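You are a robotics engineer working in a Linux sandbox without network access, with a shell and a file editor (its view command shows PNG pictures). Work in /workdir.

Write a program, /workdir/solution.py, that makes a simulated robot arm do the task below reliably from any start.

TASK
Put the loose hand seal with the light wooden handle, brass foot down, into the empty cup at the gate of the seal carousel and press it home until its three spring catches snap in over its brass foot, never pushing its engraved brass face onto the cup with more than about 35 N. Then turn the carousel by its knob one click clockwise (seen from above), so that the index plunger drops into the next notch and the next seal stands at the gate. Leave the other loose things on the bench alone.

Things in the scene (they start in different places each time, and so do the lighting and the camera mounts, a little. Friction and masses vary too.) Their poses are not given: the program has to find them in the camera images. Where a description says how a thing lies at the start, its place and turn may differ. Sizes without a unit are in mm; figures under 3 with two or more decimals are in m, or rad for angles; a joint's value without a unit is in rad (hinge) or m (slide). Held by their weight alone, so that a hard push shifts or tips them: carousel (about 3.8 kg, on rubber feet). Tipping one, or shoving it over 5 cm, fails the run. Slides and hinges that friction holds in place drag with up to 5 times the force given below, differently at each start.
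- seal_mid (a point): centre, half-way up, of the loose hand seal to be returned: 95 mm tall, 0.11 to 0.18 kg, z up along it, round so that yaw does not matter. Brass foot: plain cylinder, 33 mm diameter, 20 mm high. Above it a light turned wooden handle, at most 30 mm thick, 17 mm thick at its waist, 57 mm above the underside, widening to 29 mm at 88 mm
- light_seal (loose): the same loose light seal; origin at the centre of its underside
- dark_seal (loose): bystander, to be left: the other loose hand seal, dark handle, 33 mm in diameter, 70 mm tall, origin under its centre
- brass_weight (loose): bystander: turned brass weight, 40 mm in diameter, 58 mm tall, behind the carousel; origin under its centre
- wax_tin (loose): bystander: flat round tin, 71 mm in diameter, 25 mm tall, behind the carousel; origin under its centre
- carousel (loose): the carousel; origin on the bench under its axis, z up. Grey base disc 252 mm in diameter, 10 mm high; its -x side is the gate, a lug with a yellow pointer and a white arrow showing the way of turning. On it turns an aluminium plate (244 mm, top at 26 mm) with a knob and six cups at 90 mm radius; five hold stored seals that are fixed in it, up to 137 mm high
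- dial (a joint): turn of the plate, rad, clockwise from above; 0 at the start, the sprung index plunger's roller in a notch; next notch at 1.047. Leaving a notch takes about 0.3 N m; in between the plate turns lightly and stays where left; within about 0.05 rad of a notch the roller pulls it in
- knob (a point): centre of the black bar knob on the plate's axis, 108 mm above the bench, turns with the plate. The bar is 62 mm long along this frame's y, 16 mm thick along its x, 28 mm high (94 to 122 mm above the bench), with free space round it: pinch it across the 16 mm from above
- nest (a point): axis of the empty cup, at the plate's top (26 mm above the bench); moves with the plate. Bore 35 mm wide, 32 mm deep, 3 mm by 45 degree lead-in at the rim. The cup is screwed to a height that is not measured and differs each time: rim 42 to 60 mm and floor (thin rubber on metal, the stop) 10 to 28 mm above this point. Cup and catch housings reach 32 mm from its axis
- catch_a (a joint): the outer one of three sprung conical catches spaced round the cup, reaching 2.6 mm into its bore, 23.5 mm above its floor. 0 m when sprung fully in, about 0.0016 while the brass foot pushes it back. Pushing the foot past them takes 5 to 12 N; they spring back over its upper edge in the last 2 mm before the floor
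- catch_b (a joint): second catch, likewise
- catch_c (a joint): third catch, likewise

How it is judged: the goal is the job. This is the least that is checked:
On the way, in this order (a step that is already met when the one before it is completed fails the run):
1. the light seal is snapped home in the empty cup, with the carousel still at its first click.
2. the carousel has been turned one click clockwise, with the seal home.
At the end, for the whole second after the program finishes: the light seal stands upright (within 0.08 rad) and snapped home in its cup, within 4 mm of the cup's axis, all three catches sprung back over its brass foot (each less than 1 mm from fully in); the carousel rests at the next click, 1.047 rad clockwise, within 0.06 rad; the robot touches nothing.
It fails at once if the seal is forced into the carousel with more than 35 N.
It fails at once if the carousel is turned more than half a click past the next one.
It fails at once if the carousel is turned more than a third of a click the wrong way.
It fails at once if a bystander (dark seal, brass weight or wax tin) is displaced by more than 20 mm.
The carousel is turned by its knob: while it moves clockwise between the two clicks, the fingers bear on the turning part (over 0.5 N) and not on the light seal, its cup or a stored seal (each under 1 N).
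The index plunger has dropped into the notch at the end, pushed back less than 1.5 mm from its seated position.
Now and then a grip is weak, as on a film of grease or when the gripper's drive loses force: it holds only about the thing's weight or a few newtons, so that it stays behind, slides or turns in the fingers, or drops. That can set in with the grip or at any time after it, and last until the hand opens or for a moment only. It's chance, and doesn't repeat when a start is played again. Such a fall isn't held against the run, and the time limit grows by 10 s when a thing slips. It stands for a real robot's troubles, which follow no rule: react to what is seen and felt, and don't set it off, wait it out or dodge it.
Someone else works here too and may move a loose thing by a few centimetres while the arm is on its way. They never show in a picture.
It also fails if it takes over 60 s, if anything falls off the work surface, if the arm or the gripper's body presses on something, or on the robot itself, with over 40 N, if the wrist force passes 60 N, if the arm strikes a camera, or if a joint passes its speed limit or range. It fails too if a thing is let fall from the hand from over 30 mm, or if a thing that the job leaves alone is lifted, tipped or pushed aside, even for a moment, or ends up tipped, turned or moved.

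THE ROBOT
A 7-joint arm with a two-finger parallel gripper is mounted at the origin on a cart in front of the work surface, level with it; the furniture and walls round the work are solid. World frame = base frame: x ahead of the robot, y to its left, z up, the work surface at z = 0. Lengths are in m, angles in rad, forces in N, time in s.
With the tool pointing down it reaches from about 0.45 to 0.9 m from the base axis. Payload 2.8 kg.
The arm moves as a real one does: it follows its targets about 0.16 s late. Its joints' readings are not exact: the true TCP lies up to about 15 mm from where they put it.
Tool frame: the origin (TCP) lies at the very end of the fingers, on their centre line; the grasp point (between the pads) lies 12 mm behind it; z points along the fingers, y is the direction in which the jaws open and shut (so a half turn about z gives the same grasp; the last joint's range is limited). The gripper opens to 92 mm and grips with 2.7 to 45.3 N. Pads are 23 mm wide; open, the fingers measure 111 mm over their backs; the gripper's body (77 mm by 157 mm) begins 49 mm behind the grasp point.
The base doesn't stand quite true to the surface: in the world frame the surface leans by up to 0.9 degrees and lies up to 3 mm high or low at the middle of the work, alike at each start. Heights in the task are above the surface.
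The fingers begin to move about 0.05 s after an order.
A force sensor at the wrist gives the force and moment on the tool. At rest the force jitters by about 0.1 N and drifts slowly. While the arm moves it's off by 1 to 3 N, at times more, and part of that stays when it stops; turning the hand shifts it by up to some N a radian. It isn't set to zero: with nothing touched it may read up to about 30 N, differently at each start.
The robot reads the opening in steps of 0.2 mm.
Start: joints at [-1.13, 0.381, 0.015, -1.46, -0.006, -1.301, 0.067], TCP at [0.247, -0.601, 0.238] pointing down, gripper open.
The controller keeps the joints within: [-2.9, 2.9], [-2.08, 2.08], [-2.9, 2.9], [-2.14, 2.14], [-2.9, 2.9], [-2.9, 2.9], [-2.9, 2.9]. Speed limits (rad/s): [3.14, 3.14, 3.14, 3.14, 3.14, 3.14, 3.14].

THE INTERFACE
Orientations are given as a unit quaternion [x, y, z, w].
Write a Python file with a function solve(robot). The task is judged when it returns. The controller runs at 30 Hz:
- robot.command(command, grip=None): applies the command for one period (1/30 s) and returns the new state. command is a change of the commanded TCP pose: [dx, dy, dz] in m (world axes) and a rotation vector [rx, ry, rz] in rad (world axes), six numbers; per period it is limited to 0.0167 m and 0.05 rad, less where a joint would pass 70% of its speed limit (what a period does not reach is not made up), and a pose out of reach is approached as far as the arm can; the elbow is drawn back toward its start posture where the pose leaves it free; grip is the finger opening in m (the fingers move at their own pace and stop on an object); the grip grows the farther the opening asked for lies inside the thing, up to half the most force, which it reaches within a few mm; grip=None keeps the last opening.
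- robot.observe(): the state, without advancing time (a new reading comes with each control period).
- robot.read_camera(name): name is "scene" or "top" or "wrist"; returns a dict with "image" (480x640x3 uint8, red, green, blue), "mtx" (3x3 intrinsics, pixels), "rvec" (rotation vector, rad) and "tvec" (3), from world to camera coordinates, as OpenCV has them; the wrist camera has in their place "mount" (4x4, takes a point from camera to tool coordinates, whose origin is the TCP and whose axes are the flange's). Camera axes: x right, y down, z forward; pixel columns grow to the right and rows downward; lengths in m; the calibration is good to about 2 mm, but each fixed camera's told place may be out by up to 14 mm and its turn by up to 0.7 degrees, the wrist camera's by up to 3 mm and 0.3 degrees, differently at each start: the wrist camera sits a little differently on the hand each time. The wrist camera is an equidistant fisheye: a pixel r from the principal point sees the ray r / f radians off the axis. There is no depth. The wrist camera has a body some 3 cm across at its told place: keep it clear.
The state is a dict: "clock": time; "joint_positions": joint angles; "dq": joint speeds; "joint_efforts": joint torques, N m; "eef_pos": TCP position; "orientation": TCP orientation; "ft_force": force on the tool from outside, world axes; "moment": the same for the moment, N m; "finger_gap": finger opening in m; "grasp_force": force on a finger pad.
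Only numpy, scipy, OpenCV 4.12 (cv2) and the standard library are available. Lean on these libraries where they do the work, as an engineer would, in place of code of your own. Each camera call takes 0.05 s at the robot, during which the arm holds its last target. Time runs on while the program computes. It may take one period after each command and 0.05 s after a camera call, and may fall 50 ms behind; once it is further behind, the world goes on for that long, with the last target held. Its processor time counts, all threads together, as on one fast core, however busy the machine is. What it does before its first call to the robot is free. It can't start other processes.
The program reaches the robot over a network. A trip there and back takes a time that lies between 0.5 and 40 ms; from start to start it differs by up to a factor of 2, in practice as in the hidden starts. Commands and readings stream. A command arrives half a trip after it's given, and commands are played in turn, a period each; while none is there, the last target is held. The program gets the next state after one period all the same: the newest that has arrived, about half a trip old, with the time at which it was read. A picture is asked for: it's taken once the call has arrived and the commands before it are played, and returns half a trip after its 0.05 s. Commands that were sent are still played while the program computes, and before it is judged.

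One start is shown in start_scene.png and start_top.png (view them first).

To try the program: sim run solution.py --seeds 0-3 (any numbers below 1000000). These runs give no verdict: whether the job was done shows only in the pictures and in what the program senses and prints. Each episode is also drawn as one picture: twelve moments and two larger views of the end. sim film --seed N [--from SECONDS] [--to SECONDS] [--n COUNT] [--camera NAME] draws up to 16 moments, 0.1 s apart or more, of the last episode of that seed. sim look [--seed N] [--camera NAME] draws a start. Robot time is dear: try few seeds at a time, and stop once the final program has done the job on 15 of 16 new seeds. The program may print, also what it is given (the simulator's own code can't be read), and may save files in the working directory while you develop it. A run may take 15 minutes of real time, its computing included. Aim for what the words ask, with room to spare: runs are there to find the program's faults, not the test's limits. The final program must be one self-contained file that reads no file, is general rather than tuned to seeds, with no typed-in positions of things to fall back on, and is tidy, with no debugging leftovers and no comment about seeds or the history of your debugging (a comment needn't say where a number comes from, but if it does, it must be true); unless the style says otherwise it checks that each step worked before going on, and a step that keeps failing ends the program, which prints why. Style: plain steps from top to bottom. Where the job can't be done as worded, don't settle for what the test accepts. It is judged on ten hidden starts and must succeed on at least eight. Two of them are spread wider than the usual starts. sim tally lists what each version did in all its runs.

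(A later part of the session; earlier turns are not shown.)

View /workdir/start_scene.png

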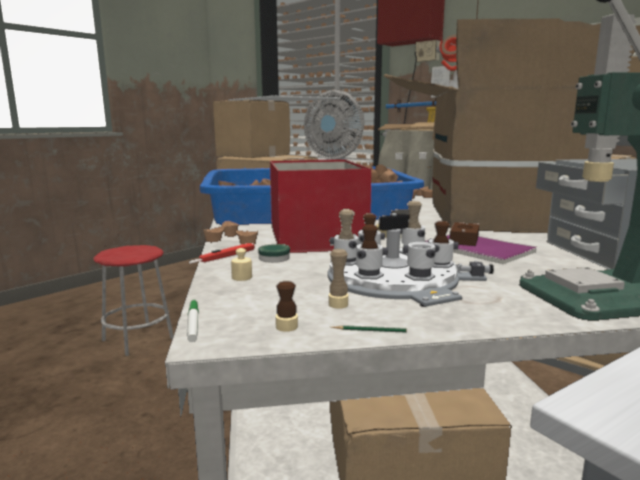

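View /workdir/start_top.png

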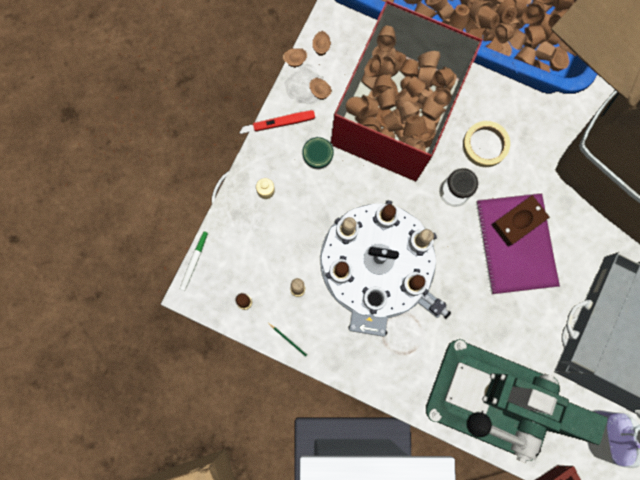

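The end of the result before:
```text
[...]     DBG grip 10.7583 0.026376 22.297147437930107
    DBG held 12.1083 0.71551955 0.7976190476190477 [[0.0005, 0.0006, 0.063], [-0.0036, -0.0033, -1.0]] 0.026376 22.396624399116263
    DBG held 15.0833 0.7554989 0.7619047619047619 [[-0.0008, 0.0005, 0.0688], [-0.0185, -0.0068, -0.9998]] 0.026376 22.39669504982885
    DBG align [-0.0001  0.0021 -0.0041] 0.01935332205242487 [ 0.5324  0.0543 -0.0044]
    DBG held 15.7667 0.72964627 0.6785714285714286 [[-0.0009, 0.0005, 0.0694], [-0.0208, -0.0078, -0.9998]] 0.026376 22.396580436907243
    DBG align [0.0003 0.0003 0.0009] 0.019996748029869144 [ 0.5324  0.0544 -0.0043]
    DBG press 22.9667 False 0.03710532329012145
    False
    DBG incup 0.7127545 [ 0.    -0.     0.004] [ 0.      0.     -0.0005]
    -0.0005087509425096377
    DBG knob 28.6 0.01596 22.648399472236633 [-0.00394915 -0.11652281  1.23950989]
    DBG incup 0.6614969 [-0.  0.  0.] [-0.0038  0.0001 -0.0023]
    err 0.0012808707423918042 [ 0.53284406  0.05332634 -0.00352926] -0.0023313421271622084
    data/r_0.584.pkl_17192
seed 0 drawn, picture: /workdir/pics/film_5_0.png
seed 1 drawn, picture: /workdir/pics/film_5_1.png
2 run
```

```bash
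cd /workdir; python3 -c "import matplotlib" ; cat > an.py <<'E'
import pickle,glob,sys,numpy as np,cv2
from scipy.spatial.transform import Rotation as Rot
np.set_printoptions(precision=2,suppress=True,linewidth=150)
f,t0,t1,k=sys.argv[1],*map(float,sys.argv[2:5])
log,pics=pickle.load(open(f,'rb'))
cmd=np.cumsum([l[0][:3] for l in log],0); I=[i for i,l in enumerate(log) if t0<=l[2]['clock']<=t1]
s0=log[I[0]][2]
for i in I[::int(k)]:
    s=log[i][2]; print('%.2f'%s['clock'],(cmd[i]-cmd[I[0]])*1e3,(s['eef_pos']-s0['eef_pos'])*1e3,s['ft_force']-s0['ft_force'],'mz %.2f gap %.1f gf %.1f'%(s['moment'][2]-s0['moment'][2],s['finger_gap']*1e3,s['grasp_force']))
E
python3 an.py data/r_0.630* 17.1 25.6 5; python3 an.py data/r_0.584* 15.8 23.2 6;python3 an.py data/r_0.630* 31.1 34 5
python3 -c "
import cv2,numpy as np,pickle,glob
rows=[]
for f in ['0.630','0.584']:
  log,pics=pickle.load(open(glob.glob('data/r_'+f+'*')[0],'rb'))
  I=[cv2.convertScaleAbs(cv2.resize(c['image'][200:400,250:400,::-1],None,fx=2.5,fy=2.5,interpolation=cv2.INTER_CUBIC),alpha=1.6) for n,c,s in pics]
  rows.append(np.hstack([I[i] for i in (4,5,6,7,-3)]))
cv2.imwrite('m.png',np.vstack(rows))"
```

View /workdir/m.png

View /workdir/pics/film_5_1.png

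```text
17.11 [0. 0. 0.] [0. 0. 0.] [0. 0. 0.] mz 0.00 gap 26.4 gf 22.4
17.27 [-0.    0.   -0.22] [ 0.03  0.15 -0.01] [ 0.08  0.   -0.42] mz 0.01 gap 26.4 gf 22.4
17.44 [-0.01  0.02 -1.33] [-0.04  0.05 -0.45] [-0.06 -0.47 -0.65] mz 0.01 gap 26.4 gf 22.4
17.61 [-0.02  0.03 -2.45] [-0.05 -0.05 -1.48] [-0.23  0.11 -0.75] mz 0.00 gap 26.4 gf 22.4
17.77 [-0.03  0.04 -3.58] [-0.05 -0.03 -2.61] [-0.2   0.04 -0.67] mz 0.02 gap 26.4 gf 22.4
17.94 [-0.04  0.05 -4.7 ] [-0.04  0.   -3.73] [-0.13  0.09 -0.35] mz 0.01 gap 26.4 gf 22.4
18.11 [-0.05  0.07 -5.8 ] [-0.06  0.   -4.85] [ 0.03  0.07 -0.37] mz 0.00 gap 26.4 gf 22.4
18.27 [-0.06  0.08 -6.91] [-0.06  0.02 -5.95] [-0.06 -0.13 -0.47] mz 0.01 gap 26.4 gf 22.4
18.44 [-0.07  0.09 -8.01] [-0.08  0.04 -7.06] [-0.04 -0.11 -0.29] mz 0.01 gap 26.4 gf 22.4
18.61 [-0.07  0.1  -9.11] [-0.08  0.06 -8.16] [-0.11 -0.16 -0.22] mz 0.02 gap 26.4 gf 22.4
18.77 [ -0.08   0.12 -10.2 ] [-0.08  0.07 -9.25] [-0.07 -0.14 -0.22] mz 0.02 gap 26.4 gf 22.4
18.94 [ -0.09   0.13 -11.31] [ -0.1    0.08 -10.35] [ 0.38 -0.33 -0.22] mz 0.02 gap 26.4 gf 22.4
19.11 [ -0.1    0.14 -12.42] [ -0.1    0.11 -11.43] [ 0.16 -0.47 -0.08] mz 0.02 gap 26.4 gf 22.4
19.27 [ -0.11   0.16 -13.5 ] [  0.02   0.11 -12.4 ] [-0.17  0.02  0.53] mz 0.02 gap 26.4 gf 22.4
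19.44 [ -0.12   0.17 -14.55] [  0.06   0.13 -13.22] [-0.12  0.15  1.65] mz 0.02 gap 26.4 gf 22.4
19.61 [ -0.13   0.18 -15.55] [  0.32   0.13 -14.36] [0.66 0.51 0.99] mz 0.02 gap 26.4 gf 22.4
19.77 [ -0.13   0.19 -16.57] [ -0.71   0.3  -15.75] [-0.08  0.36  1.36] mz 0.02 gap 26.4 gf 22.4
19.94 [ -0.14   0.2  -17.58] [ -0.21   0.2  -16.54] [-0.05  0.15  2.2 ] mz 0.01 gap 26.4 gf 22.3
20.11 [ -0.15   0.21 -18.55] [ -0.08   0.1  -17.53] [ 0.45 -0.07  2.39] mz 0.01 gap 26.4 gf 22.3
20.27 [ -0.16   0.23 -19.52] [ -0.07   0.06 -18.6 ] [ 0.13 -0.15  2.17] mz 0.01 gap 26.4 gf 22.3
20.44 [ -0.17   0.24 -20.49] [ -0.11   0.13 -19.63] [0.29 0.18 2.32] mz 0.02 gap 26.4 gf 22.3
20.61 [ -0.17   0.25 -21.47] [ -0.14   0.18 -20.61] [0.5  0.   2.09] mz 0.01 gap 26.4 gf 22.3
20.77 [ -0.18   0.26 -22.46] [ -0.17   0.21 -21.6 ] [ 0.   -0.16  2.16] mz 0.01 gap 26.4 gf 22.3
20.94 [ -0.19   0.27 -23.44] [ -0.19   0.23 -22.6 ] [-0.11 -0.36  2.15] mz 0.01 gap 26.4 gf 22.3
21.11 [ -0.2    0.28 -24.42] [ -0.18   0.24 -23.56] [ 0.34 -0.1   2.46] mz 0.01 gap 26.4 gf 22.3
21.27 [ -0.21   0.29 -25.39] [ -0.2    0.26 -24.55] [0.14 0.33 2.64] mz 0.01 gap 26.4 gf 22.3
21.44 [ -0.21   0.3  -26.35] [ -0.2    0.27 -25.52] [-0.15  0.33  2.73] mz 0.02 gap 26.4 gf 22.3
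21.61 [ -0.22   0.31 -27.32] [ -0.2    0.27 -26.48] [-0.    0.43  2.07] mz 0.01 gap 26.4 gf 22.3
21.77 [ -0.23   0.33 -28.31] [ -0.21   0.3  -27.45] [0.2  0.45 1.99] mz 0.02 gap 26.4 gf 22.3
21.94 [ -0.24   0.34 -29.29] [ -0.22   0.3  -28.44] [0.21 0.48 2.5 ] mz 0.00 gap 26.4 gf 22.3
22.11 [ -0.25   0.35 -30.26] [ -0.23   0.31 -29.42] [0.15 0.1  2.22] mz 0.01 gap 26.4 gf 22.3
22.27 [ -0.25   0.36 -31.23] [ -0.25   0.32 -30.39] [-0.2   0.18  2.18] mz 0.01 gap 26.4 gf 22.3
22.44 [ -0.26   0.37 -32.21] [ -0.25   0.33 -31.36] [0.06 0.48 2.05] mz 0.01 gap 26.4 gf 22.3
22.61 [ -0.27   0.38 -33.19] [ -0.25   0.34 -32.34] [-0.46  0.18  2.36] mz 0.01 gap 26.4 gf 22.3
22.77 [ -0.28   0.39 -34.17] [ -0.28   0.34 -33.35] [ 0.12 -0.08  1.77] mz 0.01 gap 26.4 gf 22.3
22.94 [ -0.29   0.41 -35.16] [ -0.25   0.34 -34.36] [0.   0.5  2.05] mz 0.02 gap 26.4 gf 22.4
23.11 [ -0.29   0.42 -36.2 ] [ -0.75   0.38 -35.95] [-0.08  0.02 -0.69] mz 0.01 gap 26.4 gf 22.5
23.27 [ -0.3    0.43 -37.31] [ -0.58   0.39 -36.76] [-0.05  0.2  -0.57] mz 0.01 gap 26.4 gf 22.5
23.44 [ -0.31   0.44 -38.42] [ -0.4    0.36 -37.59] [-0.15  0.37 -0.38] mz 0.00 gap 26.4 gf 22.4
23.61 [ -0.32   0.45 -39.46] [ -0.67   0.47 -38.01] [0.03 0.29 3.47] mz 0.01 gap 26.4 gf 22.3
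23.77 [ -0.33   0.46 -40.26] [ -0.13   0.39 -38.09] [-1.09  0.2   9.08] mz 0.01 gap 26.4 gf 22.1
23.94 [ -0.33   0.47 -40.83] [  0.28   0.32 -38.13] [-1.2  -0.02 11.85] mz 0.01 gap 26.4 gf 21.9
24.11 [ -0.34   0.48 -41.3 ] [  0.63   0.25 -38.14] [-1.83  0.03 13.78] mz 0.03 gap 26.4 gf 21.9
24.27 [ -0.36   0.48 -41.67] [  0.92   0.16 -38.16] [-2.05 -0.28 15.32] mz 0.01 gap 26.4 gf 21.8
24.44 [ -0.38   0.48 -41.97] [  1.17   0.06 -38.17] [-2.43 -0.32 16.7 ] mz 0.01 gap 26.4 gf 21.8
24.61 [ -0.42   0.49 -42.2 ] [  1.38  -0.01 -38.18] [-2.23  0.11 17.72] mz 0.01 gap 26.4 gf 21.7
24.77 [ -0.46   0.49 -42.4 ] [  1.53  -0.09 -38.19] [-2.92  0.17 18.32] mz 0.02 gap 26.4 gf 21.7
24.94 [ -0.52   0.5  -42.56] [  1.68  -0.13 -38.18] [-2.7   0.2  18.43] mz 0.01 gap 26.4 gf 21.7
25.11 [ -0.58   0.51 -42.71] [  1.82  -0.2  -38.18] [-2.89  0.14 18.64] mz 0.02 gap 26.4 gf 21.7
25.27 [ -0.63   0.52 -42.85] [  1.95  -0.24 -38.17] [-2.93  0.18 19.35] mz 0.02 gap 26.4 gf 21.7
25.44 [ -0.63   0.52 -42.85] [ -0.93   0.42 -42.31] [-0.07 -0.04  0.78] mz 0.01 gap 42.2 gf 0.0
15.80 [0. 0. 0.] [0. 0. 0.] [0. 0. 0.] mz 0.00 gap 26.4 gf 22.4
16.00 [-0.    0.   -0.44] [0.   0.19 0.01] [-0.28 -0.16  0.12] mz 0.00 gap 26.4 gf 22.4
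16.20 [-0.01  0.02 -1.76] [-0.03  0.26 -0.84] [-0.69  0.03  0.27] mz -0.00 gap 26.4 gf 22.4
16.40 [-0.02  0.03 -3.07] [-0.05  0.31 -2.15] [-0.14 -0.09  0.33] mz -0.01 gap 26.4 gf 22.4
16.60 [-0.03  0.05 -4.38] [-0.05  0.35 -3.44] [-0.27  0.08  0.27] mz 0.00 gap 26.4 gf 22.4
16.80 [-0.03  0.06 -5.68] [-0.05  0.4  -4.76] [-0.34  0.01  0.42] mz -0.01 gap 26.4 gf 22.4
17.00 [-0.04  0.07 -6.99] [-0.07  0.46 -6.07] [-0.31  0.13  0.76] mz -0.01 gap 26.4 gf 22.4
17.20 [-0.05  0.09 -8.29] [-0.07  0.51 -7.36] [-0.19  0.27  0.27] mz 0.00 gap 26.4 gf 22.4
17.40 [-0.06  0.1  -9.6 ] [-0.09  0.56 -8.67] [-0.11 -0.06  0.32] mz 0.00 gap 26.4 gf 22.4
17.60 [ -0.06   0.11 -10.91] [-0.09  0.63 -9.99] [-0.09  0.14  0.6 ] mz 0.01 gap 26.4 gf 22.4
17.80 [ -0.07   0.13 -12.22] [ -0.1    0.56 -11.3 ] [-0.32  0.44  0.34] mz 0.01 gap 26.4 gf 22.4
18.00 [ -0.08   0.14 -13.52] [ -0.1    0.41 -12.6 ] [-0.19  0.44  0.66] mz 0.00 gap 26.4 gf 22.4
18.20 [ -0.09   0.15 -14.82] [ -0.1    0.35 -13.89] [0.11 0.13 0.72] mz 0.00 gap 26.4 gf 22.4
18.40 [ -0.09   0.17 -16.11] [ -0.12   0.36 -15.2 ] [ 0.26 -0.14  0.46] mz 0.00 gap 26.4 gf 22.4
18.60 [ -0.1    0.18 -17.4 ] [ -0.1    0.38 -16.46] [-0.46  0.02  0.62] mz 0.00 gap 26.4 gf 22.4
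18.80 [ -0.11   0.19 -18.67] [ -0.26   0.36 -17.61] [-0.03 -0.31  1.27] mz 0.01 gap 26.4 gf 22.4
19.00 [ -0.12   0.2  -19.87] [ -0.25   0.35 -18.56] [-0.07 -0.43  2.95] mz -0.01 gap 26.4 gf 22.3
19.20 [ -0.12   0.22 -21.06] [ -0.23   0.39 -20.1 ] [-0.25 -0.62  2.78] mz 0.00 gap 26.4 gf 22.3
19.40 [ -0.13   0.23 -22.2 ] [ -0.15   0.48 -21.18] [ 0.39 -0.6   3.14] mz -0.00 gap 26.4 gf 22.3
19.60 [ -0.14   0.24 -23.34] [ -0.18   0.54 -22.46] [-0.05 -0.52  3.48] mz 0.00 gap 26.4 gf 22.3
19.80 [ -0.14   0.25 -24.48] [ -0.17   0.56 -23.65] [ 0.13 -0.75  3.25] mz -0.00 gap 26.4 gf 22.3
20.00 [ -0.15   0.26 -25.63] [ -0.21   0.52 -24.82] [-0.24 -0.22  3.03] mz -0.01 gap 26.4 gf 22.3
20.20 [ -0.16   0.28 -26.78] [ -0.2    0.53 -25.97] [-0.26  0.04  3.41] mz -0.00 gap 26.4 gf 22.3
20.40 [ -0.16   0.29 -27.93] [ -0.2    0.56 -27.12] [-0.39 -0.45  2.7 ] mz 0.00 gap 26.4 gf 22.3
20.60 [ -0.17   0.3  -29.09] [ -0.19   0.6  -28.27] [-0.35 -0.35  2.92] mz -0.01 gap 26.4 gf 22.3
20.80 [ -0.18   0.31 -30.23] [ -0.21   0.63 -29.44] [-0.17 -0.78  3.23] mz -0.01 gap 26.4 gf 22.3
21.00 [ -0.18   0.32 -31.37] [ -0.21   0.65 -30.57] [-0.16 -0.33  3.22] mz -0.01 gap 26.4 gf 22.3
21.20 [ -0.19   0.33 -32.51] [ -0.22   0.67 -31.71] [ 0.04 -0.3   2.9 ] mz -0.00 gap 26.4 gf 22.3
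21.40 [ -0.2    0.35 -33.66] [ -0.25   0.64 -32.85] [-0.17 -0.29  3.11] mz 0.01 gap 26.4 gf 22.3
21.60 [ -0.2    0.36 -34.79] [ -0.28   0.59 -33.98] [-0.34 -0.38  3.1 ] mz -0.00 gap 26.4 gf 22.3
21.80 [ -0.21   0.37 -35.91] [ -0.3    0.56 -35.12] [ 0.06 -0.01  3.44] mz 0.01 gap 26.4 gf 22.3
22.00 [ -0.22   0.38 -37.04] [ -0.31   0.59 -36.24] [-0.23 -0.28  3.12] mz 0.01 gap 26.4 gf 22.3
22.20 [ -0.22   0.39 -38.18] [ -0.33   0.56 -37.37] [-0.14 -0.2   3.46] mz 0.01 gap 26.4 gf 22.3
22.40 [ -0.23   0.4  -39.31] [ -0.34   0.57 -38.53] [-0.32  0.13  3.22] mz -0.02 gap 26.4 gf 22.3
22.60 [ -0.24   0.42 -40.46] [ -0.36   0.61 -39.73] [-0.16  0.3   3.2 ] mz -0.01 gap 26.4 gf 22.3
22.80 [ -0.24   0.43 -41.7 ] [ -0.62   0.65 -41.5 ] [-0.12  0.26  0.2 ] mz 0.00 gap 26.4 gf 22.4
23.00 [ -0.25   0.44 -42.78] [ -0.35   0.58 -42.32] [-0.03  0.16  0.78] mz -0.00 gap 26.4 gf 22.4
23.20 [ -0.25   0.44 -42.78] [  0.89   0.68 -42.53] [0.   0.44 2.08] mz 0.01 gap 45.0 gf 0.0
31.11 [0. 0. 0.] [0. 0. 0.] [0. 0. 0.] mz 0.00 gap 16.0 gf 22.7
31.27 [0. 0. 0.] [-0.    0.01 -0.01] [0.01 0.19 0.32] mz 0.02 gap 16.0 gf 22.7
31.44 [0. 0. 0.] [-0.02 -0.01 -0.03] [-0.32 -0.6   3.3 ] mz 0.42 gap 16.0 gf 22.7
31.61 [0. 0. 0.] [-0.02  0.01 -0.03] [0.25 0.1  4.54] mz 0.51 gap 16.0 gf 22.8
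31.77 [0. 0. 0.] [-0.08  0.03 -0.04] [0.43 0.57 4.6 ] mz 0.21 gap 16.0 gf 22.7
31.94 [0. 0. 0.] [-0.12  0.03 -0.02] [-0.33  0.05  4.45] mz 0.25 gap 16.0 gf 22.7
32.11 [0. 0. 0.] [-0.15  0.06 -0.  ] [-0.43  0.63  4.88] mz 0.28 gap 16.0 gf 22.7
32.27 [0. 0. 0.] [-0.19  0.08  0.02] [-0.55  0.08  4.22] mz 0.29 gap 16.0 gf 22.7
32.44 [0. 0. 0.] [-0.24  0.12  0.03] [-1.05  0.59  5.64] mz 0.27 gap 16.0 gf 22.7
32.61 [0. 0. 0.] [-0.28  0.15  0.05] [-0.81 -0.19  5.68] mz 0.25 gap 16.0 gf 22.7
32.77 [0. 0. 0.] [-0.3   0.19  0.08] [-0.41  0.78  6.41] mz 0.23 gap 16.0 gf 22.7
32.94 [0. 0. 0.] [-0.32  0.23  0.08] [-1.02  0.58  4.98] mz 0.22 gap 16.0 gf 22.7
33.11 [0. 0. 0.] [-0.33  0.27  0.1 ] [-0.09  1.7   5.61] mz 0.03 gap 16.0 gf 22.7
33.27 [0. 0. 0.] [-0.33  0.29  0.09] [0.42 1.49 5.57] mz 0.06 gap 16.0 gf 22.7
33.44 [-0.  0.  0.] [-0.34  0.3   0.08] [-0.42  1.51  6.88] mz 0.04 gap 16.0 gf 22.7
33.61 [-0.  0.  0.] [-0.37  0.3   0.04] [-0.8   1.26  9.46] mz 0.12 gap 16.0 gf 22.7
33.77 [-0.  0.  0.] [-0.06  0.41 -0.97] [0.16 0.61 0.61] mz 0.04 gap 28.1 gf 0.0
33.94 [-0.  0.  0.] [-0.    0.17 -1.64] [-0.26  0.47  0.09] mz 0.05 gap 39.6 gf 0.0
Traceback (most recent call last):
  File "<string>", line 1, in <module>
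    import matplotlib
ModuleNotFoundError: No module named 'matplotlib'
```

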